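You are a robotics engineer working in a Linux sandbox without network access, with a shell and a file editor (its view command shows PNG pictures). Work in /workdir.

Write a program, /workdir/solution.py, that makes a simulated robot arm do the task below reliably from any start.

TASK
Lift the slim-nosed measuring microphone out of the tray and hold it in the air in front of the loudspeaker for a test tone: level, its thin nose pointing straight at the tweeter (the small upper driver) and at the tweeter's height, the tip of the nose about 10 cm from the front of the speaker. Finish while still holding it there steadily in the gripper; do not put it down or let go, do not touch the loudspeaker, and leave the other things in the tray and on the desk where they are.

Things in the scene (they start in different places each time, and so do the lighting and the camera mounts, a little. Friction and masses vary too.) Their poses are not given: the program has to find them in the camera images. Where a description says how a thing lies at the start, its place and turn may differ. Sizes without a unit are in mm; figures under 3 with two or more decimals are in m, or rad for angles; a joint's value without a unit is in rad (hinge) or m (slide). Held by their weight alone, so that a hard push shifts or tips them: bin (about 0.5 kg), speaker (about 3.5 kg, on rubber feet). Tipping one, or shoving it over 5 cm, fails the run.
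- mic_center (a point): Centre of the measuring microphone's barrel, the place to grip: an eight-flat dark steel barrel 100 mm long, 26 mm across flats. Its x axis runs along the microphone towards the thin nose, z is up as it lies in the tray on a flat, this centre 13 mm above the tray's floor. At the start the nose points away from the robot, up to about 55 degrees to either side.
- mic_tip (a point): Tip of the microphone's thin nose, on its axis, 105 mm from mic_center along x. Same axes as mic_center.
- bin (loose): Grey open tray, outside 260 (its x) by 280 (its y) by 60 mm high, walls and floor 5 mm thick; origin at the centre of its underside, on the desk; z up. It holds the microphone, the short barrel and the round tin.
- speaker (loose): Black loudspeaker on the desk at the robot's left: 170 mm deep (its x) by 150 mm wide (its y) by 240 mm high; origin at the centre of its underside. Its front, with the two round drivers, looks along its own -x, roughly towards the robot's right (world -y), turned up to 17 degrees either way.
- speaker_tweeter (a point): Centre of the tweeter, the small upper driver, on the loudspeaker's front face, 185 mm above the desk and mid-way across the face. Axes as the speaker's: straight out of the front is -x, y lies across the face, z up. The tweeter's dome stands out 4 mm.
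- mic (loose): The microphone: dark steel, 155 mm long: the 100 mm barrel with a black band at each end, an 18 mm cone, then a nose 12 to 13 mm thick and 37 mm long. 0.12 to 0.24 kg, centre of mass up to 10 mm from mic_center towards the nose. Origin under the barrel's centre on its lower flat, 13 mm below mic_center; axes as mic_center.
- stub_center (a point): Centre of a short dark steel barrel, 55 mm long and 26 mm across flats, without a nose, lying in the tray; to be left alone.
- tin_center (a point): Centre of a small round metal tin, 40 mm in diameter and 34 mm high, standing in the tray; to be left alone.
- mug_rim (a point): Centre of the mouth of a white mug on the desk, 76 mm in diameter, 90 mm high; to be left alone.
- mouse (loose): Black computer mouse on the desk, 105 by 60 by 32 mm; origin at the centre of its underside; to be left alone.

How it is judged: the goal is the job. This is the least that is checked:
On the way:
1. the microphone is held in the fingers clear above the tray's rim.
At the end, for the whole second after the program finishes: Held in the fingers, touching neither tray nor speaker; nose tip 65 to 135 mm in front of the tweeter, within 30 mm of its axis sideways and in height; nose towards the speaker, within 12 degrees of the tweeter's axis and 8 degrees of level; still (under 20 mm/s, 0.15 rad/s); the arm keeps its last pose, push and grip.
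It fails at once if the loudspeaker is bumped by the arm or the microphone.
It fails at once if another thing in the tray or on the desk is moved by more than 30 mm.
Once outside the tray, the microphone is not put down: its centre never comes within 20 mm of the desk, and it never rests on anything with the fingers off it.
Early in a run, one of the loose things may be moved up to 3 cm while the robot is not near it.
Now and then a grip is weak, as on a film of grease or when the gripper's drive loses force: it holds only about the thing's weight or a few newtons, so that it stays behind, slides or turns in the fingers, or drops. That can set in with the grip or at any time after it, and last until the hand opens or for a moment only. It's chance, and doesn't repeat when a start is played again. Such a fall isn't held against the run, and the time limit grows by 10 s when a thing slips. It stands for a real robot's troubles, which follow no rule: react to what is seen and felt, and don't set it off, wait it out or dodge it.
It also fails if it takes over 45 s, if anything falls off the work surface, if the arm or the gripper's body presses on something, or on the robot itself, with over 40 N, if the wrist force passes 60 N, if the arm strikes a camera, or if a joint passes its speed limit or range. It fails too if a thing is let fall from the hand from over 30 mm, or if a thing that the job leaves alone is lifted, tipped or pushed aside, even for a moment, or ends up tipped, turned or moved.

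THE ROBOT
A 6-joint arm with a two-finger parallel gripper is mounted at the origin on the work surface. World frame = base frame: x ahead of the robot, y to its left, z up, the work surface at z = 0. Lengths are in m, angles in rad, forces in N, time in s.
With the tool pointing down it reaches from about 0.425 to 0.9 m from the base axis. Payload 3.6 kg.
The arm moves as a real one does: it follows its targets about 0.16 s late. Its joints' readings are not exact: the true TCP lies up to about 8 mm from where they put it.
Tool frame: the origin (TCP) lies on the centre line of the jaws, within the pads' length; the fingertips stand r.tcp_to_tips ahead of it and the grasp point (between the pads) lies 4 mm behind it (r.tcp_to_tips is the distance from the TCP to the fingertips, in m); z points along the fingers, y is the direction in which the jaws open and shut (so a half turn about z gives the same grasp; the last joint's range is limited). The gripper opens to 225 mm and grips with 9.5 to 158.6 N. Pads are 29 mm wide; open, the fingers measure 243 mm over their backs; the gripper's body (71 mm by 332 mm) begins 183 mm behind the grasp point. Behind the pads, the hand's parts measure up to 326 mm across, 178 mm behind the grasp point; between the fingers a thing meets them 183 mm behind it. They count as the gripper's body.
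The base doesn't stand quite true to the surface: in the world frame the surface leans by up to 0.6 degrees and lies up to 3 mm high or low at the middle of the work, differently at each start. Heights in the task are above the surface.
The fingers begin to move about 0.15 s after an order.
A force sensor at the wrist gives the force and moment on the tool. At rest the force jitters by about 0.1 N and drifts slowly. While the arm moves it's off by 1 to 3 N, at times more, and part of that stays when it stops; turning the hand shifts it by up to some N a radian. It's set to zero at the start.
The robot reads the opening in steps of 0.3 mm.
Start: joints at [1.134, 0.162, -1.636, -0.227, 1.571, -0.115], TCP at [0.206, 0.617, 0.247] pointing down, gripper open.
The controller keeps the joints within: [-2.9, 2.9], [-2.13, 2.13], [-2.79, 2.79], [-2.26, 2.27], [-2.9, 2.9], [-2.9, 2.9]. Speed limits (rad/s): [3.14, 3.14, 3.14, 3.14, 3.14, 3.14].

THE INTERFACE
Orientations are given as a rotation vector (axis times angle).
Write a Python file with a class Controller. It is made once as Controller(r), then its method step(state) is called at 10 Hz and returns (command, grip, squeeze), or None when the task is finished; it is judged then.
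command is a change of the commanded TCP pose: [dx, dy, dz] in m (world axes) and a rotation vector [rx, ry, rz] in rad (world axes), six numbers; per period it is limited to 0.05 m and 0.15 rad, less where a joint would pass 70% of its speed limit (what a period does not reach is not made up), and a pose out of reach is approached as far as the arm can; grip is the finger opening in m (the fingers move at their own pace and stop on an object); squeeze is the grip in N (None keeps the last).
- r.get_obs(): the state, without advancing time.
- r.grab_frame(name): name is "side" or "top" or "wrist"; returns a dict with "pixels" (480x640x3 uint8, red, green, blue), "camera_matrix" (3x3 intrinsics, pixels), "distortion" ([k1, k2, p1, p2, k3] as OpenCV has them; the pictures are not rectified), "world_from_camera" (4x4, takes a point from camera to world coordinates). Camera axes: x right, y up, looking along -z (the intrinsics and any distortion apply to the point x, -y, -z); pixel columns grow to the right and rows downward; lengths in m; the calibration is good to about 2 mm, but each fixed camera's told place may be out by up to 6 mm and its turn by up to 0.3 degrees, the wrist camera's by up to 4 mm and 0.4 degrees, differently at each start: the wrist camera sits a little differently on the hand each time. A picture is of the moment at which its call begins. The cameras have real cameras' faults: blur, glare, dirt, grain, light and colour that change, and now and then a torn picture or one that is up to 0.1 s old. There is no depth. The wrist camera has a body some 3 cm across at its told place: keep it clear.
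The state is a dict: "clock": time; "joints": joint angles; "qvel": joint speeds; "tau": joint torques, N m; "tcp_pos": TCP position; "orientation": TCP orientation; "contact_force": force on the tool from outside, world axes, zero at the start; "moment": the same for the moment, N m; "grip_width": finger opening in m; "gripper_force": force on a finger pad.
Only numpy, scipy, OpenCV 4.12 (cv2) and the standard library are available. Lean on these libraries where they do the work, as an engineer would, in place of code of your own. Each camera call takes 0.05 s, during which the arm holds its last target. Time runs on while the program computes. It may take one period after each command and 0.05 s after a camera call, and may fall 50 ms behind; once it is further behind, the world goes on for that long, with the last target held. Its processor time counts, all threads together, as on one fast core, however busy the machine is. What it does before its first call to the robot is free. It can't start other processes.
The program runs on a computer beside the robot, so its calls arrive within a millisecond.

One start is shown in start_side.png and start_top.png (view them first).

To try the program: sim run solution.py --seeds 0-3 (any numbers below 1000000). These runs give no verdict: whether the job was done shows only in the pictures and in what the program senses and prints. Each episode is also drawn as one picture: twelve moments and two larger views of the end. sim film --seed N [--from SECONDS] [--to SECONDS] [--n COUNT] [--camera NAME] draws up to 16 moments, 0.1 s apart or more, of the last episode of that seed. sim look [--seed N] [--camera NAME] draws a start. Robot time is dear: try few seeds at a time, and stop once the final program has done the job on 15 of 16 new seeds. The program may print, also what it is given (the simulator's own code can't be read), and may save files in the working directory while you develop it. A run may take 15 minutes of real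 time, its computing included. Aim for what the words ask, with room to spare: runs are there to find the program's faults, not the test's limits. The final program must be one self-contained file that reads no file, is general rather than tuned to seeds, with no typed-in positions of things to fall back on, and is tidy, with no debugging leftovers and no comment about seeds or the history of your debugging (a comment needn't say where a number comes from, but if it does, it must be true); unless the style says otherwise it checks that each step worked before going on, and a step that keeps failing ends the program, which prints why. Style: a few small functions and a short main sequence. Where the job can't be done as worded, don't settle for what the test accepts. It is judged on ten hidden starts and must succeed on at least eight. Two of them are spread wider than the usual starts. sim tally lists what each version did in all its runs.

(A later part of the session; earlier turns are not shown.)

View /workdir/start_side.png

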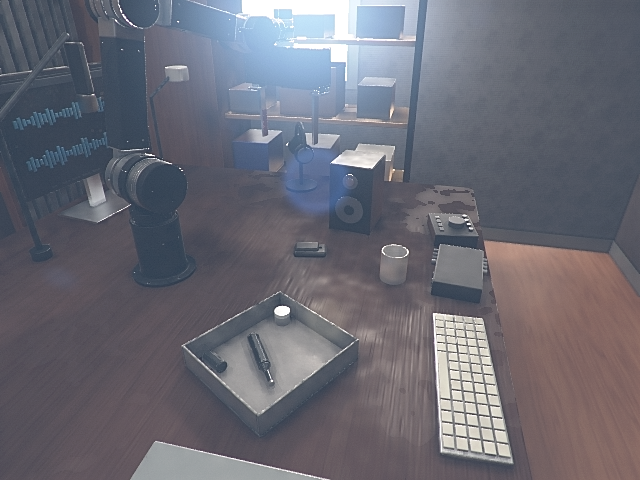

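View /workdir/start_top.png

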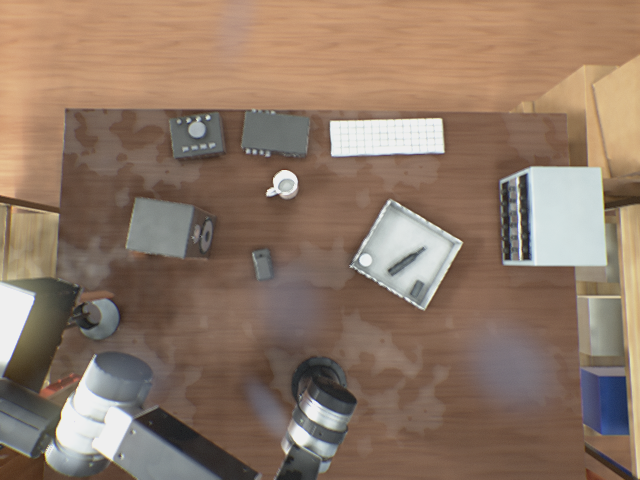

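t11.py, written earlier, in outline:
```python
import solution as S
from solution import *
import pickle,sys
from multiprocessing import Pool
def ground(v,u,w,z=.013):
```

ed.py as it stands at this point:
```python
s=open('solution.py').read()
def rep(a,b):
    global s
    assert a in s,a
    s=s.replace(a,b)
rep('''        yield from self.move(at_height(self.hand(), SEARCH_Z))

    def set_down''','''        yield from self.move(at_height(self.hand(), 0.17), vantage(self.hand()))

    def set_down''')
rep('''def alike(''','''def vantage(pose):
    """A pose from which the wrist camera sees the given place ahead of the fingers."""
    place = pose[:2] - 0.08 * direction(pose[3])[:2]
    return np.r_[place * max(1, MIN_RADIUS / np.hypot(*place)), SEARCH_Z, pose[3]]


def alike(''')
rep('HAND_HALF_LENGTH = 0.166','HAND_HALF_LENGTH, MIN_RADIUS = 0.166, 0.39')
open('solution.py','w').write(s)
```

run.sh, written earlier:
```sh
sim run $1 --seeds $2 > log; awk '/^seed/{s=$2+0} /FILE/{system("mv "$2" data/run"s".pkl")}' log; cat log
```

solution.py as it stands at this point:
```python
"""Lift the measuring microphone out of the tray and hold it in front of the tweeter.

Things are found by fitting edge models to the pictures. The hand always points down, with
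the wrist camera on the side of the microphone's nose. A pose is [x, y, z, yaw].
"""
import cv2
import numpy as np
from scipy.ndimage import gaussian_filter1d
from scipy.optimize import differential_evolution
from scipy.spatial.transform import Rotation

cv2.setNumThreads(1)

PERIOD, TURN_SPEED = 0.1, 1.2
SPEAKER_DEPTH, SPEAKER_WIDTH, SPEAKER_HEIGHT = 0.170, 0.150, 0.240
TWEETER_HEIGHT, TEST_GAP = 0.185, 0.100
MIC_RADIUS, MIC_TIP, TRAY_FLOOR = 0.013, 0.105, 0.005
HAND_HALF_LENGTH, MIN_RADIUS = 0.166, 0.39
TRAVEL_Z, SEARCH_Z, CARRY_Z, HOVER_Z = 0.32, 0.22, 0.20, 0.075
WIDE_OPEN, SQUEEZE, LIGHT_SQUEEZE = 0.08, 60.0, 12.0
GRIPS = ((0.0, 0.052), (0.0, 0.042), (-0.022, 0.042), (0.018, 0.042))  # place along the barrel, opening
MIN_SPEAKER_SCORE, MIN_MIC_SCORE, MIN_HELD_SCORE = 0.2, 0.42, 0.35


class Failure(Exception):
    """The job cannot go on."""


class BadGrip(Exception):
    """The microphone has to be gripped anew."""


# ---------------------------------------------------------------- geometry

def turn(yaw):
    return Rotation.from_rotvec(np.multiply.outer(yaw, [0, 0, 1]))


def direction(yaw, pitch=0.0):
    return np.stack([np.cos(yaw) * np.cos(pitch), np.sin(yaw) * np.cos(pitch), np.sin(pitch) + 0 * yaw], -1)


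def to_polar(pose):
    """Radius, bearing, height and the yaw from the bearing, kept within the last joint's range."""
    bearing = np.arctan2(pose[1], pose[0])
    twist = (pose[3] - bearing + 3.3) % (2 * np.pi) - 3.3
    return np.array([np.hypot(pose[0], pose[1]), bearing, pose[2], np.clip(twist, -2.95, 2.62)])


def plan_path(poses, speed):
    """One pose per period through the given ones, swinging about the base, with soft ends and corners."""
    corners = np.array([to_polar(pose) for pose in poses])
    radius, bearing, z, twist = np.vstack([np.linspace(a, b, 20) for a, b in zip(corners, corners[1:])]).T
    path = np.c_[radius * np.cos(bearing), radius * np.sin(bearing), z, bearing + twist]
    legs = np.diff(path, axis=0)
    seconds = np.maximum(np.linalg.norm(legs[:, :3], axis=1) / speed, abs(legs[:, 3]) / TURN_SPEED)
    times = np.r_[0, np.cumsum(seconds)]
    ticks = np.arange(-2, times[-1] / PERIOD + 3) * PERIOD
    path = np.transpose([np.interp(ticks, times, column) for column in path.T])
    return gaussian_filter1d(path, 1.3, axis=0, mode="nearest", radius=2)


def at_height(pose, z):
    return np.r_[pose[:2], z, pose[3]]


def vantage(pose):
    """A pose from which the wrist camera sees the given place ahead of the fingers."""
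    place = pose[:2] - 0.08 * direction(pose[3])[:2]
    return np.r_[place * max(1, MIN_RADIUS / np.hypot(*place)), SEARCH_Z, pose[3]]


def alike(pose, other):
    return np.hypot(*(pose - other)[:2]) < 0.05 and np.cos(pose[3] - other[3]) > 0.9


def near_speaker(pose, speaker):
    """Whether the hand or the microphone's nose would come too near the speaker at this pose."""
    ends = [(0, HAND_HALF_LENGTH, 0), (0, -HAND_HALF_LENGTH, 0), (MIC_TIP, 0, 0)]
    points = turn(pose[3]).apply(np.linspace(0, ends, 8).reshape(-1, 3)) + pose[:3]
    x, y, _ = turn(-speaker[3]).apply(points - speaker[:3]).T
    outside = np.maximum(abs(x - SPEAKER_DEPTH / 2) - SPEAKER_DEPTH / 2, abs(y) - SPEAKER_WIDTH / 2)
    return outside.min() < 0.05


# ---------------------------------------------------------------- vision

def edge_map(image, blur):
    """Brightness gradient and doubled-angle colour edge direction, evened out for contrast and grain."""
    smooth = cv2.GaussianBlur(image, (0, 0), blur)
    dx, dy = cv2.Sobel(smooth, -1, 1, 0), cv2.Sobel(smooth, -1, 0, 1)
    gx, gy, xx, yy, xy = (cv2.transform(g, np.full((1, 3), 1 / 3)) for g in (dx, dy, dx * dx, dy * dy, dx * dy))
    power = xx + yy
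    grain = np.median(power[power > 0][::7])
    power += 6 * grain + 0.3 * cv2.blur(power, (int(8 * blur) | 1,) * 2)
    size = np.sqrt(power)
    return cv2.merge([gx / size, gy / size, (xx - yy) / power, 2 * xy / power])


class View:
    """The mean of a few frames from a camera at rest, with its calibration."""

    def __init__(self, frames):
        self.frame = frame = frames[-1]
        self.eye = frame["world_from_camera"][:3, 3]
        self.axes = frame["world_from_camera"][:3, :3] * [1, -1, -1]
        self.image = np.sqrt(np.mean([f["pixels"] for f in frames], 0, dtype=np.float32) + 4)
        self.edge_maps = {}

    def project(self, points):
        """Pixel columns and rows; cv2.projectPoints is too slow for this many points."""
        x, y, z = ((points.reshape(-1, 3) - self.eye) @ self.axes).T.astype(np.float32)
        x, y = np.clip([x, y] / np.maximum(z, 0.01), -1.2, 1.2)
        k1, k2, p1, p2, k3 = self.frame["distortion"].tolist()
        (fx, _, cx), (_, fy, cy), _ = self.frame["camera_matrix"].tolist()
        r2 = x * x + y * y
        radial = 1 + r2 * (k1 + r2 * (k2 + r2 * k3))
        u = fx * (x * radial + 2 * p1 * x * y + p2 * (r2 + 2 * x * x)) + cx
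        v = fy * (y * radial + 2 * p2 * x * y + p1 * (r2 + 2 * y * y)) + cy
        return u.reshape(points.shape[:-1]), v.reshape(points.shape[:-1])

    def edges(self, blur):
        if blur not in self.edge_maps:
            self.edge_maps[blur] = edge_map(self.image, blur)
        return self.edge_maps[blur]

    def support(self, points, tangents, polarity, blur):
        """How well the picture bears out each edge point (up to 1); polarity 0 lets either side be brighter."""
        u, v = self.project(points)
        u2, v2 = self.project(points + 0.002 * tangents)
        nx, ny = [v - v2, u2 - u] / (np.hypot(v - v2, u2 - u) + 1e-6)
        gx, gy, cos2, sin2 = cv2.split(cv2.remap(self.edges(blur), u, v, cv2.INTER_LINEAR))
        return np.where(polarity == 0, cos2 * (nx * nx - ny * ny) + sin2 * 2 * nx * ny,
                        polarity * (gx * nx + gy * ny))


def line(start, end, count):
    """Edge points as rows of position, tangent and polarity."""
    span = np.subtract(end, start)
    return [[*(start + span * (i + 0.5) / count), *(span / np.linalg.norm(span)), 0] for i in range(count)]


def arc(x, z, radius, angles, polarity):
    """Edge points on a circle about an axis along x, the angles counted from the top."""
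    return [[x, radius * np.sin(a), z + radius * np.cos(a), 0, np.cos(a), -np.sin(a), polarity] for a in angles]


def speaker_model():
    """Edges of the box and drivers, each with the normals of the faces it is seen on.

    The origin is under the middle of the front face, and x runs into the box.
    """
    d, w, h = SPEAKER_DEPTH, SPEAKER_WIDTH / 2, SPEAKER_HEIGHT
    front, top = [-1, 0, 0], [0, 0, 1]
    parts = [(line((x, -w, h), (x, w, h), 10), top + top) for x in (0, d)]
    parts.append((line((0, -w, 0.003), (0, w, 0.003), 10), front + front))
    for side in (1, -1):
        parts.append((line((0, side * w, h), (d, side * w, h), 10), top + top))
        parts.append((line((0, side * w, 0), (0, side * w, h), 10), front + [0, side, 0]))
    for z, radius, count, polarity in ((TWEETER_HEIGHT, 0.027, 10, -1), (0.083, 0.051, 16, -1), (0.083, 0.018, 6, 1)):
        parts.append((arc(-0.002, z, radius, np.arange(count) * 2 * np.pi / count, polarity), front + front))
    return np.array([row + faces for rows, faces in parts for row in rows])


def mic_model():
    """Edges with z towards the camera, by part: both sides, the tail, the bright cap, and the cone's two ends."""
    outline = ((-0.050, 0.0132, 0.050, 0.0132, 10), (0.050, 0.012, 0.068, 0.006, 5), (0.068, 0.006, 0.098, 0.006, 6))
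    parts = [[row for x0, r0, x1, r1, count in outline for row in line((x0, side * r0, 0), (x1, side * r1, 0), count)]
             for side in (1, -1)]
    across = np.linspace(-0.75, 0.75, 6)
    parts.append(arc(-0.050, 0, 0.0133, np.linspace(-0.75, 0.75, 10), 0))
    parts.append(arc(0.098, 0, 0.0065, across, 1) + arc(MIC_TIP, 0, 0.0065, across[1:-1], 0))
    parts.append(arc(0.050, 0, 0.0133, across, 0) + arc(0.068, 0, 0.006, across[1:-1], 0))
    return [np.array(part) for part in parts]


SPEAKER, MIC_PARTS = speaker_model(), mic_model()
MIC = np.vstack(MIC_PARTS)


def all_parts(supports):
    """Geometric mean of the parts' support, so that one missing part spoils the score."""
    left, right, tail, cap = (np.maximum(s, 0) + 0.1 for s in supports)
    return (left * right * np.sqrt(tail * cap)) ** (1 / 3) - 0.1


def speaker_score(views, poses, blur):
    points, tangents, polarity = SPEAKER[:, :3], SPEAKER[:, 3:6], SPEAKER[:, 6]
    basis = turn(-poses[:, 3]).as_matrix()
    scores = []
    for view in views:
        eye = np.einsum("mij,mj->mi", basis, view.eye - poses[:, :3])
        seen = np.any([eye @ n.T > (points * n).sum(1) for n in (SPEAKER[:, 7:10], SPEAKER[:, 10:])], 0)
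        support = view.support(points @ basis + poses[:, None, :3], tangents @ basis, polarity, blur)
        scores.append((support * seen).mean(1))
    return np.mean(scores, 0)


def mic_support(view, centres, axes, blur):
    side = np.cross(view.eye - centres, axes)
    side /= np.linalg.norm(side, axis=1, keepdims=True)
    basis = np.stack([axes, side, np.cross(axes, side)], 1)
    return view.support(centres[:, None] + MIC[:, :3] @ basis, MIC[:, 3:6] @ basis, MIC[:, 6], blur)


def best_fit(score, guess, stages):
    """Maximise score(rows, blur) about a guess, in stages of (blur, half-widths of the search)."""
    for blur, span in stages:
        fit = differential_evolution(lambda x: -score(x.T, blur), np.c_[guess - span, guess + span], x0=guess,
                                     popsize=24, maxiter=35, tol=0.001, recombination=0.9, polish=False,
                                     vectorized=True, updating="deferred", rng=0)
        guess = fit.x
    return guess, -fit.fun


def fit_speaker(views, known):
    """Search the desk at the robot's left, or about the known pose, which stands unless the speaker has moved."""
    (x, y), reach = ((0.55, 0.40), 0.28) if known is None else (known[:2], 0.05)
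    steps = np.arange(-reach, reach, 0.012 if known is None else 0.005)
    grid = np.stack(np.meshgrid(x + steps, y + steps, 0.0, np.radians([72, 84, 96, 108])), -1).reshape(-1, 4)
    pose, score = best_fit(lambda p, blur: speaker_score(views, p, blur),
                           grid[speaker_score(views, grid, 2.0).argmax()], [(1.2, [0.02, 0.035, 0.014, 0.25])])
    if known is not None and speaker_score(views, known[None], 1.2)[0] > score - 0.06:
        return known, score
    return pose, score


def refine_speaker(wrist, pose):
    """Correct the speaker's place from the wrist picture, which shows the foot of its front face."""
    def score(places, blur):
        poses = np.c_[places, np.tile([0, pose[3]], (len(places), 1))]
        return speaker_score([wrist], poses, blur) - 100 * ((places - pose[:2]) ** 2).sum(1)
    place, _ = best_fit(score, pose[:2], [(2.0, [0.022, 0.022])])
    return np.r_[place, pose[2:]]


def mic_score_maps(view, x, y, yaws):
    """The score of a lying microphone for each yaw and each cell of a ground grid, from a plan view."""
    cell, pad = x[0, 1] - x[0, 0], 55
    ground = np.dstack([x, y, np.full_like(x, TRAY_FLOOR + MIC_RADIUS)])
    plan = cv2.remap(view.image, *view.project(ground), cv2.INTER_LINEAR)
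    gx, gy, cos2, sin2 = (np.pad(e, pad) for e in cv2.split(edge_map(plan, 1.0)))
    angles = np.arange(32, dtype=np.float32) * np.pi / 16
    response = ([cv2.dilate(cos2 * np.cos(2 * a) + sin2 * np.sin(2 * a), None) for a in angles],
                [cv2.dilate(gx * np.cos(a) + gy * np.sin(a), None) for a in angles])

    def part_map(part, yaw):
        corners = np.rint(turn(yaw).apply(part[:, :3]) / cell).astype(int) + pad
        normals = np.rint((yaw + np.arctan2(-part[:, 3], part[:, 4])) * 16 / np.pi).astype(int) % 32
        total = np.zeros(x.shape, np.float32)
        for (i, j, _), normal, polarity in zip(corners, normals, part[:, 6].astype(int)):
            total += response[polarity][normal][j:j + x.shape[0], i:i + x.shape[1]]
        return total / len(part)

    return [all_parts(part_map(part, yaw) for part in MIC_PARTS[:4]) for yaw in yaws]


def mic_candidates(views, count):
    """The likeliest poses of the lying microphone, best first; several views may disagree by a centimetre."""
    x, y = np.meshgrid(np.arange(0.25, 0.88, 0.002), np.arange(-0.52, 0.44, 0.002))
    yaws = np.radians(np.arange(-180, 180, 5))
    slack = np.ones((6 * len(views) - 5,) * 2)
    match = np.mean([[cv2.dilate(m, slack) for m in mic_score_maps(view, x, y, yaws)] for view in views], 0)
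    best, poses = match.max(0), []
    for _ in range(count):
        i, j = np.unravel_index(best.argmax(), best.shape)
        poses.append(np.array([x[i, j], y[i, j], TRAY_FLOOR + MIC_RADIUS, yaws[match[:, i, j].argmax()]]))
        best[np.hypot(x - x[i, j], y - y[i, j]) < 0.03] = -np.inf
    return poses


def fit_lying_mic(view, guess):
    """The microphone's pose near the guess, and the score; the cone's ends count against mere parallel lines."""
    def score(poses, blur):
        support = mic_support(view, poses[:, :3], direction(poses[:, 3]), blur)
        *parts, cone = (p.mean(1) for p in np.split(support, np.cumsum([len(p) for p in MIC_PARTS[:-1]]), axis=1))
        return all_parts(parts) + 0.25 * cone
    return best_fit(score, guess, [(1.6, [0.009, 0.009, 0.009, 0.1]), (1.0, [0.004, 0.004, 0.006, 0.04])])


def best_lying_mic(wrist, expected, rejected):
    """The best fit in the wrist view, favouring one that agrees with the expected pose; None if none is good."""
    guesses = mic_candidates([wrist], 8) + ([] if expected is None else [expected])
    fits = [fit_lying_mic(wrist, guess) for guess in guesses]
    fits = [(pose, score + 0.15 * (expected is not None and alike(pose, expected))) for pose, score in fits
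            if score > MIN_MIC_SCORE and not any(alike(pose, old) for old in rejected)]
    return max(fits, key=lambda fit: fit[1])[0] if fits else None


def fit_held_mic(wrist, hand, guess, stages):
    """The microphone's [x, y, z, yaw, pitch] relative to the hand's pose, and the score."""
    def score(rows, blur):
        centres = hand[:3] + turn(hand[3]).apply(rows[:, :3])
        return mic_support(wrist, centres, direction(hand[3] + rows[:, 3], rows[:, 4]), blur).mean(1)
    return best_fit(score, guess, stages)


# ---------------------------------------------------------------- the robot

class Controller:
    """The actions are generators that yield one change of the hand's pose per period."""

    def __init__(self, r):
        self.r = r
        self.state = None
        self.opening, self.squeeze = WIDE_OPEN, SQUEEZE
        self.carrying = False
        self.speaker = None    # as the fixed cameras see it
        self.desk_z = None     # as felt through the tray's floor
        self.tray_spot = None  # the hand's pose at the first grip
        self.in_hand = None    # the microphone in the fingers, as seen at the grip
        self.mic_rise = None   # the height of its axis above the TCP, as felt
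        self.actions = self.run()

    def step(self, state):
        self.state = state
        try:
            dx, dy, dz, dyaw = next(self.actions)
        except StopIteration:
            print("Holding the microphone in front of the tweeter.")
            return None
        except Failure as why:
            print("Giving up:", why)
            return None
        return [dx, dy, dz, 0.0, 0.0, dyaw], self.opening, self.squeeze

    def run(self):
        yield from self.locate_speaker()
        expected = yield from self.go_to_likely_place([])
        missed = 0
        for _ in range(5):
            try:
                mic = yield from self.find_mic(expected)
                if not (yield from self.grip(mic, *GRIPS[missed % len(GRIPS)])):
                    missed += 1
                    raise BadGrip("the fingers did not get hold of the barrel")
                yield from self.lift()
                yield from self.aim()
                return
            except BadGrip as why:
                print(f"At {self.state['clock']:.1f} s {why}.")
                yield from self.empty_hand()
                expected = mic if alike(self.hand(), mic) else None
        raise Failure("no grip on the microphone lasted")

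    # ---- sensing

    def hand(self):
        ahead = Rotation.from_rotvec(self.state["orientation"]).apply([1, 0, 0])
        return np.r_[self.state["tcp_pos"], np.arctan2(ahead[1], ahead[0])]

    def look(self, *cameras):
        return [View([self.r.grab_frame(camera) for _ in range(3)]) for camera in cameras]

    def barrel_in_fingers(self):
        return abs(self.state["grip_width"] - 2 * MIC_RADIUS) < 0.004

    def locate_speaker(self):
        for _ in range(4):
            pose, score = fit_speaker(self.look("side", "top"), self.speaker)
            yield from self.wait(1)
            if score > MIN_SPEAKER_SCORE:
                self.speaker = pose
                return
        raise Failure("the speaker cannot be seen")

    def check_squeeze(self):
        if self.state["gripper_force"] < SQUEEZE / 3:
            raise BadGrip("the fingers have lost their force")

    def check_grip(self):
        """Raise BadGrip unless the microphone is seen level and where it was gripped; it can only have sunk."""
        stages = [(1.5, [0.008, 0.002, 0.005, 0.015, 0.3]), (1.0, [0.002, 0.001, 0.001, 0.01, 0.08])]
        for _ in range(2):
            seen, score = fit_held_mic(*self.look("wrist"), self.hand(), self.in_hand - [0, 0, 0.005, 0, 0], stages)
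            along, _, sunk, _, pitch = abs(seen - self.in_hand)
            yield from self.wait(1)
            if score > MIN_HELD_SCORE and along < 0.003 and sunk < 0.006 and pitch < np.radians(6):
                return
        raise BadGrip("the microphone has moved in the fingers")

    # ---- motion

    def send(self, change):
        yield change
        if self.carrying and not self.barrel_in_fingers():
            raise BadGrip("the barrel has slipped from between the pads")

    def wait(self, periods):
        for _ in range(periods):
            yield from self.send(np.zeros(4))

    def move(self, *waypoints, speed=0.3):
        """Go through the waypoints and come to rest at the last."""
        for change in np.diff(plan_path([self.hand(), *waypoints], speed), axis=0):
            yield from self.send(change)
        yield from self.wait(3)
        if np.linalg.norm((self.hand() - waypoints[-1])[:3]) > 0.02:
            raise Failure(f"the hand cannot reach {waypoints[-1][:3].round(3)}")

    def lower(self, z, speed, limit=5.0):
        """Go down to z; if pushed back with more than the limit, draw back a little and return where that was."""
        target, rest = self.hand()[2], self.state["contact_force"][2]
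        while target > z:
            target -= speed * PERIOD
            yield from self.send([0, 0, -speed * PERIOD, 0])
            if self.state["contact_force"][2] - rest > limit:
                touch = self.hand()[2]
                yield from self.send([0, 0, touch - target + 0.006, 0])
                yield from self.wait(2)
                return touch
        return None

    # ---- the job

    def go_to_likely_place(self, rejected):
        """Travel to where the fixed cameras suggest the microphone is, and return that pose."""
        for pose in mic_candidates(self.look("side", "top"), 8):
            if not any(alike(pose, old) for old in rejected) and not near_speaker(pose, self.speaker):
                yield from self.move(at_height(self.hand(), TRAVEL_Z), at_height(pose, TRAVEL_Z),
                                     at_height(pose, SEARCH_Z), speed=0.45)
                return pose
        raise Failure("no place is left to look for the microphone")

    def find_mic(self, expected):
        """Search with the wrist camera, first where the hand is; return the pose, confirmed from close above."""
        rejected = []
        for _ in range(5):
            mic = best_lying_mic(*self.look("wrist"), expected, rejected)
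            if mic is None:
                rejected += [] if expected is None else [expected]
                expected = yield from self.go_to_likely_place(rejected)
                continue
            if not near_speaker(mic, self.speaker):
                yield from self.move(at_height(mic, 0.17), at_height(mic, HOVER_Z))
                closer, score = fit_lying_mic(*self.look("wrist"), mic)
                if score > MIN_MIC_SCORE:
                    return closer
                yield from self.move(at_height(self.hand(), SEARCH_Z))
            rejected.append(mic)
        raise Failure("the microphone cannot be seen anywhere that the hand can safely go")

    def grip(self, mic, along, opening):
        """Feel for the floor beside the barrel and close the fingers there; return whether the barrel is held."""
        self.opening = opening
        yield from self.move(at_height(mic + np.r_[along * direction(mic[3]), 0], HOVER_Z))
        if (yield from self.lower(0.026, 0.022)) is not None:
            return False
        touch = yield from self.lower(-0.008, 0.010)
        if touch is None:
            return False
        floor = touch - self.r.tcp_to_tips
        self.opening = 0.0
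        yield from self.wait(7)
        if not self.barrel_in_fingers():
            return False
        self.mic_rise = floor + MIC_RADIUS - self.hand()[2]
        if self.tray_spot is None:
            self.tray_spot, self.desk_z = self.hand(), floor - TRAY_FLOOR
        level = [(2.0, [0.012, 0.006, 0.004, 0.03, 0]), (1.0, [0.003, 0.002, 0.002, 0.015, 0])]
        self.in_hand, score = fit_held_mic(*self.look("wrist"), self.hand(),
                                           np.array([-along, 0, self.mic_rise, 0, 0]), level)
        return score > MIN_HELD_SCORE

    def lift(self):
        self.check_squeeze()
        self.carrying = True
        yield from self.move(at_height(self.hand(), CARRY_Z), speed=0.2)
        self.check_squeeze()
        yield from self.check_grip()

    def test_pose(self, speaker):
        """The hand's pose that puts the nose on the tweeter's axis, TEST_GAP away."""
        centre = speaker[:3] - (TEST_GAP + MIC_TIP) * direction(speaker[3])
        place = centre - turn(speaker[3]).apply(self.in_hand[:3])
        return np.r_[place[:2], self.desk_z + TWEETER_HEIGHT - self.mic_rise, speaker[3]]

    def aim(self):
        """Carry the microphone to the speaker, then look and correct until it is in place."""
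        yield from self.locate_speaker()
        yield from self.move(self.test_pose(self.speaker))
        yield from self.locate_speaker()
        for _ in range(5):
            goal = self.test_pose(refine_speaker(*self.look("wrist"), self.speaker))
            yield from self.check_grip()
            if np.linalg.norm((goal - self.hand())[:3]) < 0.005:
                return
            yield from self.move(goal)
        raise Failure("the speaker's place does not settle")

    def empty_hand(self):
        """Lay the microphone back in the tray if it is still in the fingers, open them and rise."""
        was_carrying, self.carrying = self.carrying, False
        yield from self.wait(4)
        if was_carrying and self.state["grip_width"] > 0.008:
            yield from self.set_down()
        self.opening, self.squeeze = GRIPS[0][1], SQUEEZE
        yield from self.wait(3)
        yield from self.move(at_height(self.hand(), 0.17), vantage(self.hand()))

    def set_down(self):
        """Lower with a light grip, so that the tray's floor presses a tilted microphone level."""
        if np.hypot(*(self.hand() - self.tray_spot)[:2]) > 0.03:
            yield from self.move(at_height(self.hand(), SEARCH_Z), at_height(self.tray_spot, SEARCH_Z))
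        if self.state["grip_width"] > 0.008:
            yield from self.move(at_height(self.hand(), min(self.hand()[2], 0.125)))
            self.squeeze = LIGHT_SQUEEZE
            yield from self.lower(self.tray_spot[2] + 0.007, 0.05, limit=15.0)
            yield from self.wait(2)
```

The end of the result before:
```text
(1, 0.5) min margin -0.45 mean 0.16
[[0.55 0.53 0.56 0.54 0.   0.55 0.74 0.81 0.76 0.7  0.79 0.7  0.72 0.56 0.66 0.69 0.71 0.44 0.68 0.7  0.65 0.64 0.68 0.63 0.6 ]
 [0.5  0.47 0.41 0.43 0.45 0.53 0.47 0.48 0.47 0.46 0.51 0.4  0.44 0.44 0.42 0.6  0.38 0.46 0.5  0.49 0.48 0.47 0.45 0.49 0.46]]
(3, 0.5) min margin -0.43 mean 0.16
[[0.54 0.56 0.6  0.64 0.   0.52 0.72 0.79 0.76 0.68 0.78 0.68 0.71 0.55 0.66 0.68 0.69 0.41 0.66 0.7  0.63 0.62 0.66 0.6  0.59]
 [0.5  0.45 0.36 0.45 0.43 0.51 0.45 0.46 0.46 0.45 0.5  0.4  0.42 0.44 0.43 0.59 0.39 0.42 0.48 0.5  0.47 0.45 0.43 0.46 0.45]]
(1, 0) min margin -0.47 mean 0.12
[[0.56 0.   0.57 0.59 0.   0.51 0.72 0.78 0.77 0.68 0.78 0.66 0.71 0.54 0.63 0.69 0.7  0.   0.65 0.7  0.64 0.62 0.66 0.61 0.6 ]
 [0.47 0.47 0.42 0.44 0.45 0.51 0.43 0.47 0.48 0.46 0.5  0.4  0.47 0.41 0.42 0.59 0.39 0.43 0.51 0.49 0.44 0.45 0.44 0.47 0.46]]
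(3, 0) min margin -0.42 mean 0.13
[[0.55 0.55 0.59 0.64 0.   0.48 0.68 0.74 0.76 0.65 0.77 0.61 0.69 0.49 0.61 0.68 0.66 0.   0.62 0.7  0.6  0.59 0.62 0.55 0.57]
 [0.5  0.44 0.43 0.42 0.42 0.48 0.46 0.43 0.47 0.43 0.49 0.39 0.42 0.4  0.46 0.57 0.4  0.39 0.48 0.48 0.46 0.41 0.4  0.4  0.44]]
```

```bash
cd /workdir; cat > t12.py <<'E'
from t11 import *
def job(c):
    name,f,truth=c;v=View([f]);m=v.image.mean(2,keepdims=True);v.image=m+2.5*(v.image-m)
    F=[fit_lying_mic(v,g) for g in mic_candidates([v],16)+[truth]]
    ok=lambda p:np.hypot(*(p-truth)[:2])<.008 and np.cos(p[3]-truth[3])>.99
    return name,f,[(p,s,ok(p)) for p,s in F]
with Pool(4) as P: pickle.dump(P.map(job,C),open('data/lab.pkl','wb'))
E
python3 t12.py; cat > t13.py <<'E'
from solution import *
import pickle
from scipy.optimize import minimize
np.set_printoptions(precision=2,suppress=True,linewidth=200)
D=pickle.load(open('data/lab.pkl','rb'));X=[];Y=[];N=[]
for name,f,F in D:
    v=View([f]);raw=v.image**2;m=v.image.mean(2,keepdims=True);v.image=m+2.5*(v.image-m)
    print(name,[k for k,(p,s,o) in enumerate(F) if o],end='; ')
    for p,s,o in F:
        a=direction(p[3]);sd=np.cross(v.eye-p[:3],a);sd/=np.linalg.norm(sd);B=np.array([a,sd,np.cross(a,sd)])
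        def sup(rows): r=np.array(rows);return v.support((p[:3]+r[:,:3]@B)[None],(r[:,3:6]@B)[None],r[:,6],1.0).mean()
        def col(rows): r=np.array(rows);return cv2.remap(raw,*v.project((p[:3]+r[:,:3]@B)[None]),cv2.INTER_LINEAR)[0]
        bar=col(sum([line((-.045,y,.008),(.045,y,.008),12) for y in (-.008,0,.008)],[]));cap=col(line((.1015,-.004,.004),(.1015,.004,.004),4))
        nose=col(sum([line((.07,y,.004),(.095,y,.004),6) for y in (-.004,0,.004)],[]))
        out=[col(line((-.05,y*.019,0),(.05,y*.019,0),10)+line((.07,y*.012,0),(.1,y*.012,0),4)) for y in (1,-1)]
        L=lambda c:np.log(np.median(c.mean(1)))
        beyond=[sup(line((-.08,y,0),(-.057,y,0),4)+line((.07,y,0),(.105,y,0),5)) for y in (.0132,-.0132)]
        bn=[sup(line((.112,y,0),(.135,y,0),4)) for y in (.006,-.006)]
        X.append([s,L(cap)-L(bar),L(nose)-L(bar),max(map(L,out))-L(bar),min(map(L,out))-L(bar),np.log(np.median(bar[:,0]/bar[:,2])),np.log(np.median(nose[:,0]/nose[:,2])),max(beyond),max(bn),np.log(bar.mean(1)).reshape(3,-1).std(1).mean(),L(cap)-L(nose),np.log(cap[:,0].mean()/cap[:,2].mean())]);Y.append(o);N.append(name)
X=np.array(X);Y=np.array(Y);print()
print('score cap-bar nose-bar outmax outmin barRB noseRB beyond beyondnose std cap-nose capRB')
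for q in (0,10,50,90,100): print('T',np.percentile(X[Y],q,axis=0))
G=~Y&(X[:,0]>.4)
for q in (0,10,50,90,100): print('F',np.percentile(X[G],q,axis=0))
print(G.sum())
for n,x in zip(np.array(N)[Y&(X[:,0]<.58)],X[Y&(X[:,0]<.58)]):print(n,x)
pickle.dump((X,Y,N),open('data/X.pkl','wb'))
E
python3 t13.py
```

```text
drop20 [2, 16]; drop21 [0, 16]; drop22 [0, 16]; drop23 [0, 16]; drop25 []; tray6 [2, 16]; tray7 [0, 16]; tray8 [0, 16]; tray9 [0, 16]; tray10 [0, 16]; tray11 [0, 16]; tray12 [0, 16]; tray13 [0, 16]; tray14 [0, 16]; tray15 [0, 16]; tray16 [0, 16]; tray17 [0, 16]; tray18 [0, 16]; tray19 [0, 16]; tray20 [0, 16]; tray21 [0, 16]; tray22 [0, 16]; tray23 [0, 16]; tray24 [0, 16]; tray25 [1, 16]; 
score cap-bar nose-bar outmax outmin barRB noseRB beyond beyondnose std cap-nose capRB
T [ 0.42  0.61 -1.71  0.23 -1.85 -0.47 -0.36 -0.04 -0.38  0.03  0.41 -0.08]
T [ 0.54  0.73 -0.33  0.46 -0.32 -0.21 -0.15  0.   -0.11  0.05  0.52 -0.03]
T [ 0.66  1.15  0.27  0.95  0.34 -0.06 -0.01  0.11  0.    0.1   1.08  0.01]
T [0.76 2.76 0.8  2.44 1.54 0.28 0.4  0.26 0.13 0.23 2.44 0.12]
T [0.79 3.55 1.61 3.44 3.41 0.74 1.3  0.45 0.33 0.48 2.83 1.26]
F [ 0.4  -1.33 -2.4  -1.78   nan   nan -0.5  -0.29 -0.46   nan -0.91 -0.25]
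F [ 0.41 -0.33 -0.54 -0.11 -1.01   nan -0.07  0.02 -0.26   nan -0.05 -0.02]
F [0.43 0.2  0.   0.4  0.04  nan 0.07 0.3  0.01  nan 0.16 0.1 ]
F [0.48 1.23 0.5  1.41 0.77  nan 1.42 0.57 0.77  nan 1.12 1.15]
F [0.59 3.27 2.76 3.1  2.71  nan 3.2  0.86 0.89  nan 1.91 2.4 ]
120
drop20 [ 0.54  1.17 -1.66  0.37 -1.78 -0.07  0.31  0.13  0.02  0.32  2.83  0.08]
drop20 [ 0.54  1.09 -1.71  0.23 -1.85 -0.07  0.22  0.17  0.01  0.32  2.8   0.07]
drop21 [ 0.49  1.33 -0.32  0.5  -1.31  0.3   1.3   0.27 -0.13  0.48  1.65  0.39]
drop21 [ 0.56  0.61 -0.36  1.99  1.56  0.28  0.16  0.23 -0.06  0.26  0.97  1.26]
tray6 [ 0.53  0.69 -0.27  0.6   0.15 -0.18 -0.15  0.21 -0.01  0.18  0.96 -0.03]
tray6 [ 0.53  0.7  -0.27  0.6   0.15 -0.18 -0.15  0.21 -0.01  0.18  0.96 -0.03]
tray14 [ 0.55  1.12  0.33  0.95  0.15 -0.08  0.02  0.05 -0.29  0.1   0.79  0.04]
tray14 [ 0.55  1.13  0.34  0.95  0.15 -0.08  0.02  0.05 -0.29  0.1   0.79  0.04]
tray18 [ 0.42  0.74  0.32  0.46  0.   -0.21 -0.09 -0.   -0.    0.16  0.43 -0.01]
tray18 [ 0.42  0.73  0.31  0.46 -0.   -0.21 -0.09 -0.   -0.    0.16  0.42 -0.01]
/workdir/t13.py:16: RuntimeWarning: divide by zero encountered in log
  L=lambda c:np.log(np.median(c.mean(1)))
/workdir/t13.py:19: RuntimeWarning: invalid value encountered in divide
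  X.append([s,L(cap)-L(bar),L(nose)-L(bar),max(map(L,out))-L(bar),min(map(L,out))-L(bar),np.log(np.median(bar[:,0]/bar[:,2])),np.log(np.median(nose[:,0]/nose[:,2])),max(beyond),max(bn),np.log(bar.mean(1)).reshape(3,-1).std(1).mean(),L(cap)-L(nose),np.log(cap[:,0].mean()/cap[:,2].mean())]);Y.append(o);N.append(name)
/workdir/t13.py:19: RuntimeWarning: divide by zero encountered in log
  X.append([s,L(cap)-L(bar),L(nose)-L(bar),max(map(L,out))-L(bar),min(map(L,out))-L(bar),np.log(np.median(bar[:,0]/bar[:,2])),np.log(np.median(nose[:,0]/nose[:,2])),max(beyond),max(bn),np.log(bar.mean(1)).reshape(3,-1).std(1).mean(),L(cap)-L(nose),np.log(cap[:,0].mean()/cap[:,2].mean())]);Y.append(o);N.append(name)
numpy/_core/_methods.py:190: RuntimeWarning: invalid value encountered in subtract
  x = asanyarray(arr - arrmean)
/workdir/t13.py:19: RuntimeWarning: invalid value encountered in scalar divide
  X.append([s,L(cap)-L(bar),L(nose)-L(bar),max(map(L,out))-L(bar),min(map(L,out))-L(bar),np.log(np.median(bar[:,0]/bar[:,2])),np.log(np.median(nose[:,0]/nose[:,2])),max(beyond),max(bn),np.log(bar.mean(1)).reshape(3,-1).std(1).mean(),L(cap)-L(nose),np.log(cap[:,0].mean()/cap[:,2].mean())]);Y.append(o);N.append(name)
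numpy/lib/_function_base_impl.py:4673: RuntimeWarning: invalid value encountered in multiply
  lerp_interpolation = asanyarray(add(a, diff_b_a * t, out=out))
```

```bash
cd /workdir; cat > t14.py <<'E'
from solution import *
import pickle
np.set_printoptions(precision=2,suppress=True,linewidth=200)
X,Y,N=pickle.load(open('data/X.pkl','rb'));N=np.array(N)
for gate in ((X[:,1]>.4)&(X[:,10]>.25),(X[:,1]>.4)&(X[:,10]>.25)&(X[:,3]>.1),(X[:,1]>.4)&(X[:,10]>.25)&(X[:,3]>.1)&(X[:,8]<.45)):
    s=X[:,0]*gate
    print(np.array([[max(s[(N==n)&Y],default=0),s[(N==n)&~Y].max()] for n in dict.fromkeys(N)]).T)
D=pickle.load(open('data/lab.pkl','rb'));ims=[]
for k in (4,17,1):
    name,f,F=D[k];v=View([f]);im=(v.image*16)[...,::-1].clip(0,255).astype(np.uint8);im=cv2.resize(im,None,fx=2,fy=2)
    p=F[-1][0];print(F[-1]);U,W=v.project(turn(p[3]).apply(MIC[:,:3])+p[:3])
    for u,w in zip(U,W): cv2.circle(im,(int(2*u+1),int(2*w+1)),1,(0,255,0),-1)
    u,w=int(U.mean()*2),max(int(W.mean()*2),220);ims.append(im[w-220:w+220,u-220:u+220])
cv2.imwrite('pics/z.png',np.hstack(ims))
E
python3 t14.py
```

View /workdir/pics/z.png

```text
[[0.54 0.56 0.59 0.63 0.   0.53 0.73 0.79 0.76 0.69 0.79 0.68 0.71 0.55 0.66 0.68 0.69 0.42 0.67 0.7  0.64 0.63 0.67 0.61 0.6 ]
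 [0.5  0.46 0.45 0.39 0.48 0.35 0.43 0.47 0.46 0.42 0.5  0.4  0.46 0.43 0.43 0.42 0.39 0.35 0.48 0.5  0.47 0.45 0.42 0.   0.45]]
[[0.54 0.56 0.59 0.63 0.   0.53 0.73 0.79 0.76 0.69 0.79 0.68 0.71 0.55 0.66 0.68 0.69 0.42 0.67 0.7  0.64 0.63 0.67 0.61 0.6 ]
 [0.5  0.46 0.45 0.39 0.48 0.35 0.43 0.47 0.46 0.42 0.5  0.4  0.46 0.43 0.43 0.42 0.39 0.35 0.48 0.5  0.47 0.45 0.42 0.   0.45]]
[[0.54 0.56 0.59 0.63 0.   0.53 0.73 0.79 0.76 0.69 0.79 0.68 0.71 0.55 0.66 0.68 0.69 0.42 0.67 0.7  0.64 0.63 0.67 0.61 0.6 ]
 [0.5  0.46 0.45 0.39 0.48 0.35 0.43 0.47 0.46 0.42 0.5  0.4  0.46 0.43 0.43 0.42 0.39 0.35 0.48 0.5  0.47 0.45 0.42 0.   0.45]]
(array([0.63, 0.12, 0.03, 1.62]), np.float64(0.4246263052684996), np.False_)
(array([ 0.47, -0.09,  0.02, -0.11]), np.float64(0.4193543353194342), np.True_)
(array([ 0.54,  0.11,  0.02, -0.5 ]), np.float64(0.5594270951946495), np.True_)
```

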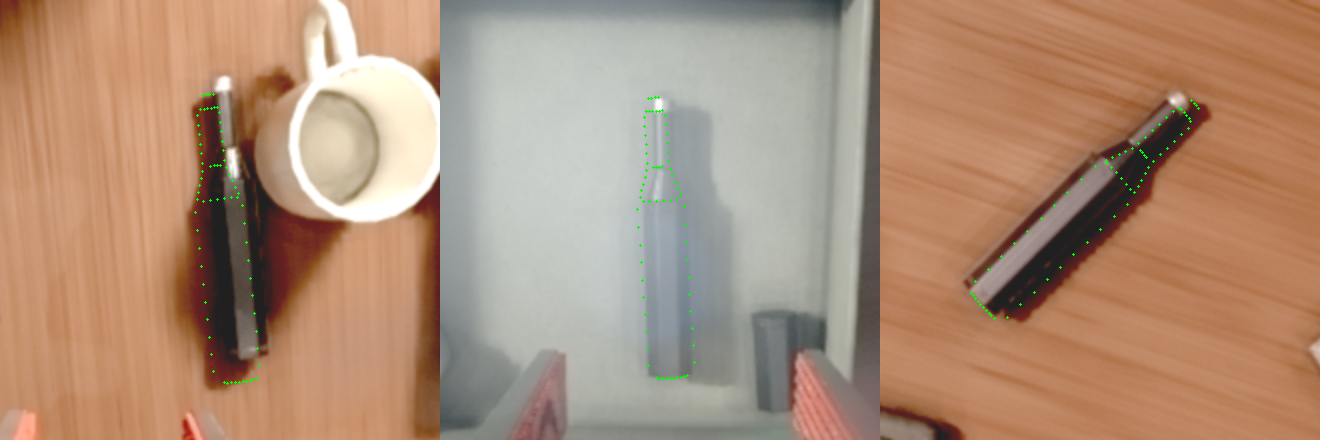

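```bash
cd /workdir; cat > ed.py <<'E'
s=open('solution.py').read()
def between(a,b,new):
    global s
    i=s.index(a);j=s.index(b,i) if b else len(s);s=s[:i]+new+s[j:]
def rep(a,b):
    global s
    assert a in s,a
    s=s.replace(a,b)
between('def fit_lying_mic','def fit_held_mic','''def has_bright_cap(view, pose):
    along = np.r_[np.linspace(-0.04, 0.04, 6), np.linspace(0.072, 0.092, 6), np.linspace(0.100, 0.103, 6)]
    points = [(x, y, 0.004) for x in along for y in (-0.003, 0, 0.003)]
    pixels = view.project((turn(pose[3]).apply(points) + pose[:3]).reshape(3, -1, 3))
    barrel, nose, cap = np.median(cv2.remap(view.image, *pixels, cv2.INTER_LINEAR), (1, 2))
    return cap > 1.1 * max(barrel, nose)


def fit_lying_mic(view, guess, expected):
    """The microphone's pose near the guess and its score, which is higher where it was expected."""
    def score(poses, blur):
        support = mic_support(view, poses[:, :3], direction(poses[:, 3]), blur)
        *parts, cone = (p.mean(1) for p in np.split(support, np.cumsum([len(p) for p in MIC_PARTS[:-1]]), axis=1))
        return all_parts(parts) + 0.25 * cone
    pose, edges = best_fit(score, guess, [(1.6, [0.009, 0.009, 0.009, 0.1]), (1.0, [0.004, 0.004, 0.006, 0.04])])
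    return pose, edges * (1.0 if has_bright_cap(view, pose) else 0.7) + 0.12 * alike(pose, expected)


def best_lying_mic(wrist, expected, rejected):
    """The pose of the best fit in the whole view, or None if none is good."""
    fits = [fit_lying_mic(wrist, guess, expected) for guess in mic_candidates([wrist], 8) + [expected]]
    fits = [(pose, score) for pose, score in fits
            if score > MIN_MIC_SCORE and not any(alike(pose, old) for old in rejected)]
    return max(fits, key=lambda fit: fit[1])[0] if fits else None


''')
rep('0.2, 0.42, 0.35','0.2, 0.44, 0.35')
rep('np.arange(0.25, 0.88, 0.002)','np.arange(0.25, 0.75, 0.002)')
rep("(MIC_TIP, 0, 0)]\n    points","(MIC_TIP, 0, 0), (-MIC_TIP, 0, 0)]\n    points")
rep("rejected += [] if expected is None else [expected]","rejected.append(expected)")
rep("                expected = mic if alike(self.hand(), mic) else None\n","")
rep("mic = yield from self.find_mic(expected)","mic = yield from self.find_mic(mic)")
rep("expected = yield from self.go_to_likely_place([])","mic = yield from self.go_to_likely_place([])")
rep('''                yield from self.move(at_height(mic, 0.17), at_height(mic, HOVER_Z))
                closer, score = fit_lying_mic(*self.look("wrist"), mic)
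''','''                self.opening = GRIPS[0][1]
                in_tray = self.tray_spot is None or alike(mic, self.tray_spot)
                yield from self.move(at_height(mic, 0.17), at_height(mic, OVER_TRAY_Z if in_tray else OVER_MUG_Z))
                closer, score = fit_lying_mic(*self.look("wrist"), mic, expected)
''')
rep('''        yield from self.move(at_height(mic + np.r_[along * direction(mic[3]), 0], HOVER_Z))
''','''        yield from self.move(at_height(mic + np.r_[along * direction(mic[3]), 0], self.hand()[2]))
''')
rep('TRAVEL_Z, SEARCH_Z, CARRY_Z, HOVER_Z = 0.32, 0.22, 0.20, 0.075','TRAVEL_Z, SEARCH_Z, CARRY_Z, OVER_MUG_Z, OVER_TRAY_Z = 0.32, 0.22, 0.20, 0.11, 0.075')
rep('WIDE_OPEN, SQUEEZE, LIGHT_SQUEEZE = 0.08,','HALF_OPEN, WIDE_OPEN, SQUEEZE, LIGHT_SQUEEZE = 0.08, 0.17,')
rep('self.opening, self.squeeze = WIDE_OPEN, SQUEEZE','self.opening, self.squeeze = HALF_OPEN, SQUEEZE')
rep('''        self.opening, self.squeeze = GRIPS[0][1], SQUEEZE
''','''        self.opening = WIDE_OPEN if self.hand()[2] > 0.15 else max(self.opening, 0.042)
        self.squeeze = SQUEEZE
''')
rep('''        return known, score
''','''        return known, score
    if known is not None and abs(pose[3] - known[3]) < np.radians(4):
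        pose[3] = known[3]  # the first view, with the arm out of the way, gives the better yaw
''')
open('solution.py','w').write(s)
E
python3 ed.py
for p in "18 2.2" "20 1.0" "21 1.4" "22 1.8" "23 2.6" "24 3.0" ; do set -- $p; (cat solution.py harness.txt inj_drop.txt; echo "DELAY=$2;STOP=0") > dev_drop.py; sh run.sh dev_drop.py $1 | grep -vE "fit_speaker|refine|FILE|printed|^1 run"; done
```

```text
seed 18: stopped at 27.90 s: the force at the wrist passed 60 N (27.9 s, 2.03 s of it while the program computed)
  peaks (forces smoothed over 0.04 s; joint_speed as a share of its limit): {'wrist_N': 61.2, 'joint_speed': 0.33}
    4.2 fit_lying_mic [ 0.4654 -0.0912  0.0228 -0.1099] 0.4474982129280395
    4.2 fit_lying_mic [ 0.3327  0.0216  0.0031 -0.1977] 0.38112603120779365
    4.2 fit_lying_mic [ 0.4654 -0.0913  0.0229 -0.1095] 0.4475759697247451
    4.2 best_lying_mic [ 0.4654 -0.0913  0.0229 -0.1095]
    6.4 fit_lying_mic [ 0.465  -0.0933  0.0216 -0.1488] 0.705872366112769
    12.0 fit_held_mic [ 0.001  -0.0015  0.0087 -0.022   0.    ] 0.5383827921145389
    13.8 fit_held_mic [ 0.0017 -0.001   0.0095 -0.03   -0.0437] 0.6794073929648019
    At 17.3 s the barrel has slipped from between the pads.
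    19.1 fit_lying_mic [0.5991 0.2338 0.0176 1.9209] 0.4470306634564374
    19.1 fit_lying_mic [0.3461 0.1196 0.0158 0.1167] 0.3826699857735766
    19.1 best_lying_mic [0.5991 0.2338 0.0176 1.9209]
    21.1 fit_lying_mic [0.5986 0.2325 0.0176 1.9093] 0.5348906624673918
seed 18 drawn, picture: /workdir/pics/film_47_18.png
seed 20: stopped at 26.74 s: the force at the wrist passed 60 N (26.74 s, 1.71 s of it while the program computed)
  peaks (forces smoothed over 0.04 s; joint_speed as a share of its limit): {'wrist_N': 62.81, 'joint_speed': 0.34}
    4.4 fit_lying_mic [ 0.4411 -0.1369  0.0222  1.043 ] 0.8222106249087145
    4.4 fit_lying_mic [ 0.2959 -0.2225  0.0109  0.6979] 0.38971412483821427
    4.4 fit_lying_mic [ 0.4723 -0.3262  0.008   1.4135] 0.44408123252755477
    4.4 fit_lying_mic [ 0.4382 -0.1553  0.0088  1.0325] 0.468956861283048
    4.4 best_lying_mic [ 0.4411 -0.1369  0.0222  1.043 ]
    6.3 fit_lying_mic [ 0.4421 -0.1381  0.02    1.0055] 0.8057853495869678
    12.1 fit_held_mic [-0.0007 -0.0014  0.0089 -0.0293  0.    ] 0.537750068314684
    13.9 fit_held_mic [-0.0011 -0.0003  0.0084 -0.0044 -0.016 ] 0.6399219662158026
    At 15.9 s the barrel has slipped from between the pads.
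    17.7 fit_lying_mic [0.4859 0.0737 0.014  1.231 ] 0.5439589181316833
    17.7 best_lying_mic [0.4859 0.0737 0.014  1.231 ]
    19.8 fit_lying_mic [0.4862 0.073  0.0135 1.2265] 0.6636620878290473
seed 20 drawn, picture: /workdir/pics/film_48_20.png
seed 21: stopped at 45.00 s: out of time (45.0 s, 5.15 s of it while the program computed)
  peaks (forces smoothed over 0.04 s; joint_speed as a share of its limit): {'wrist_N': 22.63, 'joint_speed': 0.43}
    4.8 fit_lying_mic [ 0.5598 -0.2148  0.015  -1.4674] 0.7183059816700131
    4.8 fit_lying_mic [ 0.4199 -0.1978  0.033  -2.1936] 0.4612766209345814
    4.8 fit_lying_mic [ 0.5597 -0.2145  0.0145 -1.4674] 0.719003100555751
    4.8 best_lying_mic [ 0.5597 -0.2145  0.0145 -1.4674]
    6.7 fit_lying_mic [ 0.5616 -0.2156  0.0205 -1.4742] 0.8124054915452598
    12.3 fit_held_mic [ 0.003  -0.0015  0.0079 -0.0018  0.    ] 0.5801306438001261
    At 12.3 s the fingers have lost their force.
    14.7 fit_lying_mic [ 0.5508 -0.2175  0.0152 -1.4586] 0.8499214683850101
    14.7 fit_lying_mic [ 0.4781 -0.0287  0.0237 -1.1717] 0.45351047940076417
    14.7 fit_lying_mic [ 0.547  -0.1783  0.0253 -1.4666] 0.3801792738195202
    14.7 fit_lying_mic [ 0.5507 -0.2175  0.0154 -1.4578] 0.850297470891724
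    14.7 best_lying_mic [ 0.5507 -0.2175  0.0154 -1.4578]
    17.1 fit_lying_mic [ 0.5518 -0.2173  0.0209 -1.4554] 0.8800416388807224
    22.8 fit_held_mic [ 0.0013 -0.0014  0.007   0.0103  0.    ] 0.5474206539705241
    24.6 fit_held_mic [ 0.0018 -0.0012  0.008   0.0112  0.0202] 0.6607476062296579
    At 26.9 s the barrel has slipped from between the pads.
    28.7 fit_lying_mic [ 0.5418  0.1     0.0283 -0.3841] 0.4591353061224974
    28.7 fit_lying_mic [0.5878 0.0871 0.0269 2.7444] 0.3913735367404188
    28.7 fit_lying_mic [ 0.5421  0.12    0.0135 -0.4194] 0.42724124142733844
    28.7 best_lying_mic [ 0.5418  0.1     0.0283 -0.3841]
    32.1 fit_lying_mic [ 0.5455  0.0985  0.0222 -0.3715] 0.4027653194675648
    32.1 best_lying_mic None
    36.0 fit_lying_mic [ 0.6287 -0.1173  0.0203 -2.534 ] 0.42291434313034276
    36.0 best_lying_mic None
    42.7 fit_lying_mic [0.5855 0.0944 0.0184 2.7749] 0.5514076862358763
    42.7 fit_lying_mic [ 0.5333  0.1083  0.0188 -0.3631] 0.42596648953805066
    42.7 fit_lying_mic [0.5854 0.0943 0.0187 2.774 ] 0.5511480998797567
    42.7 best_lying_mic [0.5855 0.0944 0.0184 2.7749]
    END 44.35 [0.5845 0.0957 0.1105 2.7801] 0.00017842990198924536 0.005186704015987932 0.052052 0.0
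    44.5 fit_lying_mic [0.5825 0.0933 0.0224 2.7764] 0.49705830416843755
seed 21 drawn, picture: /workdir/pics/film_49_21.png
seed 22: stopped at 45.00 s: out of time (45.0 s, 4.05 s of it while the program computed)
  peaks (forces smoothed over 0.04 s; joint_speed as a share of its limit): {'wrist_N': 29.2, 'joint_speed': 0.34}
    4.4 fit_lying_mic [ 0.4366 -0.1721  0.0162  0.6273] 0.7573185465568884
    4.4 fit_lying_mic [ 0.4912 -0.1522  0.0031 -2.4577] 0.47165739170352133
    4.4 fit_lying_mic [ 0.4535 -0.185   0.015   0.7203] 0.5804589160023921
    4.4 fit_lying_mic [ 0.437  -0.1721  0.0169  0.6214] 0.7591043567670891
    4.4 best_lying_mic [ 0.437  -0.1721  0.0169  0.6214]
    6.5 fit_lying_mic [ 0.4368 -0.1734  0.0152  0.6337] 0.76082837496917
    12.4 fit_held_mic [-0.0013 -0.0009  0.0051 -0.0055  0.    ] 0.5518944315457096
    14.2 fit_held_mic [-0.0013 -0.0014  0.0048  0.0013  0.0508] 0.6133140718609664
    At 17.3 s the barrel has slipped from between the pads.
    19.1 fit_lying_mic [0.6034 0.2069 0.008  1.7496] 0.5308975328200669
    19.1 best_lying_mic [0.6034 0.2069 0.008  1.7496]
    21.2 fit_lying_mic [0.6039 0.2044 0.0218 1.7393] 0.553175309094683
    At 23.5 s the fingers did not get hold of the barrel.
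    25.5 fit_lying_mic [0.6029 0.2034 0.0264 1.7357] 0.6724078578521301
    25.5 fit_lying_mic [0.6024 0.2063 0.0095 1.7344] 0.7050315070350979
    25.5 best_lying_mic [0.6024 0.2063 0.0095 1.7344]
    27.8 fit_lying_mic [0.5981 0.204  0.0085 1.6702] 0.523926480563341
    At 30.1 s the fingers did not get hold of the barrel.
    32.0 fit_lying_mic [0.6028 0.2063 0.0106 1.7383] 0.6792354801550483
    32.0 fit_lying_mic [ 0.5373 -0.0095  0.0205  1.2638] 0.41749359047870344
    32.0 fit_lying_mic [0.6028 0.2064 0.0104 1.7382] 0.6791776146668305
    32.0 best_lying_mic [0.6028 0.2063 0.0106 1.7383]
    34.3 fit_lying_mic [0.6042 0.2046 0.0225 1.7408] 0.6645285554211239
    At 42.1 s the fingers did not get hold of the barrel.
    END 42.1917 [0.6081 0.1829 0.0079 1.7402] -0.0025318173453494934 0.005160166997640162 0.031746 60.01269820656688
    END 44.1917 [0.6198 0.1056 0.2191 1.7397] -0.0025318173453494934 0.005160166997640162 0.042042 0.0
    44.4 fit_lying_mic [0.6005 0.2066 0.0095 1.6859] 0.501593429967059
    44.4 fit_lying_mic [ 0.5616 -0.0332  0.0208  1.3269] 0.3977310826632032
    44.4 fit_lying_mic [0.6005 0.2065 0.0103 1.6869] 0.5018764154740496
    44.4 best_lying_mic [0.6005 0.2065 0.0103 1.6869]
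seed 22 drawn, picture: /workdir/pics/film_50_22.png
seed 23: stopped at 45.00 s: out of time (45.0 s, 6.03 s of it while the program computed)
  peaks (forces smoothed over 0.04 s; joint_speed as a share of its limit): {'wrist_N': 18.37, 'joint_speed': 0.38}
    4.2 fit_lying_mic [ 0.5858 -0.0449  0.0214 -0.2177] 0.7981000803593021
    4.2 fit_lying_mic [ 0.4759  0.0499  0.03   -0.4452] 0.40231925305337113
    4.2 fit_lying_mic [ 0.5848 -0.0512  0.0215 -0.1146] 0.5679912094947326
    4.2 best_lying_mic [ 0.5858 -0.0449  0.0214 -0.2177]
    6.1 fit_lying_mic [ 0.5871 -0.0459  0.0229 -0.214 ] 0.8216496287912699
    11.6 fit_held_mic [ 0.0011 -0.0014  0.0088  0.0088  0.    ] 0.6032230844462497
    13.4 fit_held_mic [ 0.0012 -0.0012  0.0097 -0.0013 -0.0089] 0.6281762093143075
    16.9 fit_held_mic [ 0.0077 -0.0011  0.0098 -0.016  -0.0338] 0.09979870107808213
    17.3 fit_held_mic [ 0.0071 -0.0009  0.0098 -0.008   0.0247] 0.08613603192204398
    At 17.6 s the microphone has moved in the fingers.
    19.4 fit_lying_mic [ 0.6355  0.1083  0.0154 -0.0006] 0.5537014873320963
    19.4 fit_lying_mic [ 0.6889  0.1017  0.0205 -3.1512] 0.3987167957045073
    19.4 best_lying_mic [ 0.6355  0.1083  0.0154 -0.0006]
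    19.4 fit_lying_mic [ 0.6355  0.108   0.0161 -0.0077] 0.5982436417801096
    19.4 fit_lying_mic [ 0.6885  0.1017  0.0215 -3.1547] 0.38193032639657953
    19.4 best_lying_mic None
    26.1 best_lying_mic None
    32.5 fit_lying_mic [ 0.6329  0.1157  0.0274 -0.0495] 0.5373081300415414
    32.5 fit_lying_mic [ 0.6887  0.1043  0.0206 -3.142 ] 0.5043103596291802
    32.5 fit_lying_mic [0.6904 0.1065 0.0176 3.0185] 0.3876352425372929
    32.5 best_lying_mic [ 0.6887  0.1043  0.0206 -3.142 ]
    38.8 fit_lying_mic [ 0.6879  0.1055  0.0159 -3.1792] 0.38404902093301013
    40.0 fit_lying_mic [ 0.6345  0.1144  0.0163 -0.014 ] 0.5096408447401222
    40.0 fit_lying_mic [ 0.6879  0.1057  0.0212 -3.162 ] 0.5081368626914506
    40.0 fit_lying_mic [0.6862 0.107  0.032  2.9979] 0.38461998008991904
    40.0 best_lying_mic None
    END 43.975 [ 0.512   0.1284  0.3291 -0.8572] 0.0012558513358728709 0.005067501977612503 0.052052 0.0
seed 23 drawn, picture: /workdir/pics/film_51_23.png
seed 24: ran (19.39 s, 1.14 s of it while the program computed)
  peaks (forces smoothed over 0.04 s; joint_speed as a share of its limit): {'wrist_N': 20.55, 'joint_speed': 0.32}
    4.1 fit_lying_mic [ 0.4974 -0.0422  0.0257 -0.766 ] 0.7525334124965701
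    4.1 fit_lying_mic [ 0.4973 -0.0422  0.0255 -0.7651] 0.7519025261408172
    4.1 best_lying_mic [ 0.4974 -0.0422  0.0257 -0.766 ]
    6.1 fit_lying_mic [ 0.4978 -0.0436  0.015  -0.7582] 0.8729008946335148
    11.8 fit_held_mic [ 0.0018  0.0029  0.0043 -0.0011  0.    ] 0.6412713025928901
    13.7 fit_held_mic [ 0.0016  0.0028  0.0037  0.0059 -0.0036] 0.6755173817791578
    17.2 fit_held_mic [0.002  0.003  0.005  0.0042 0.0161] 0.5724395568379097
    Holding the microphone in front of the tweeter.
    END 17.6417 [0.347  0.1189 0.1785 1.4031] -0.0014255552581257597 0.005066184652253412 0.025740000000000002 59.998939025681466
seed 24 drawn, picture: /workdir/pics/film_52_24.png
```

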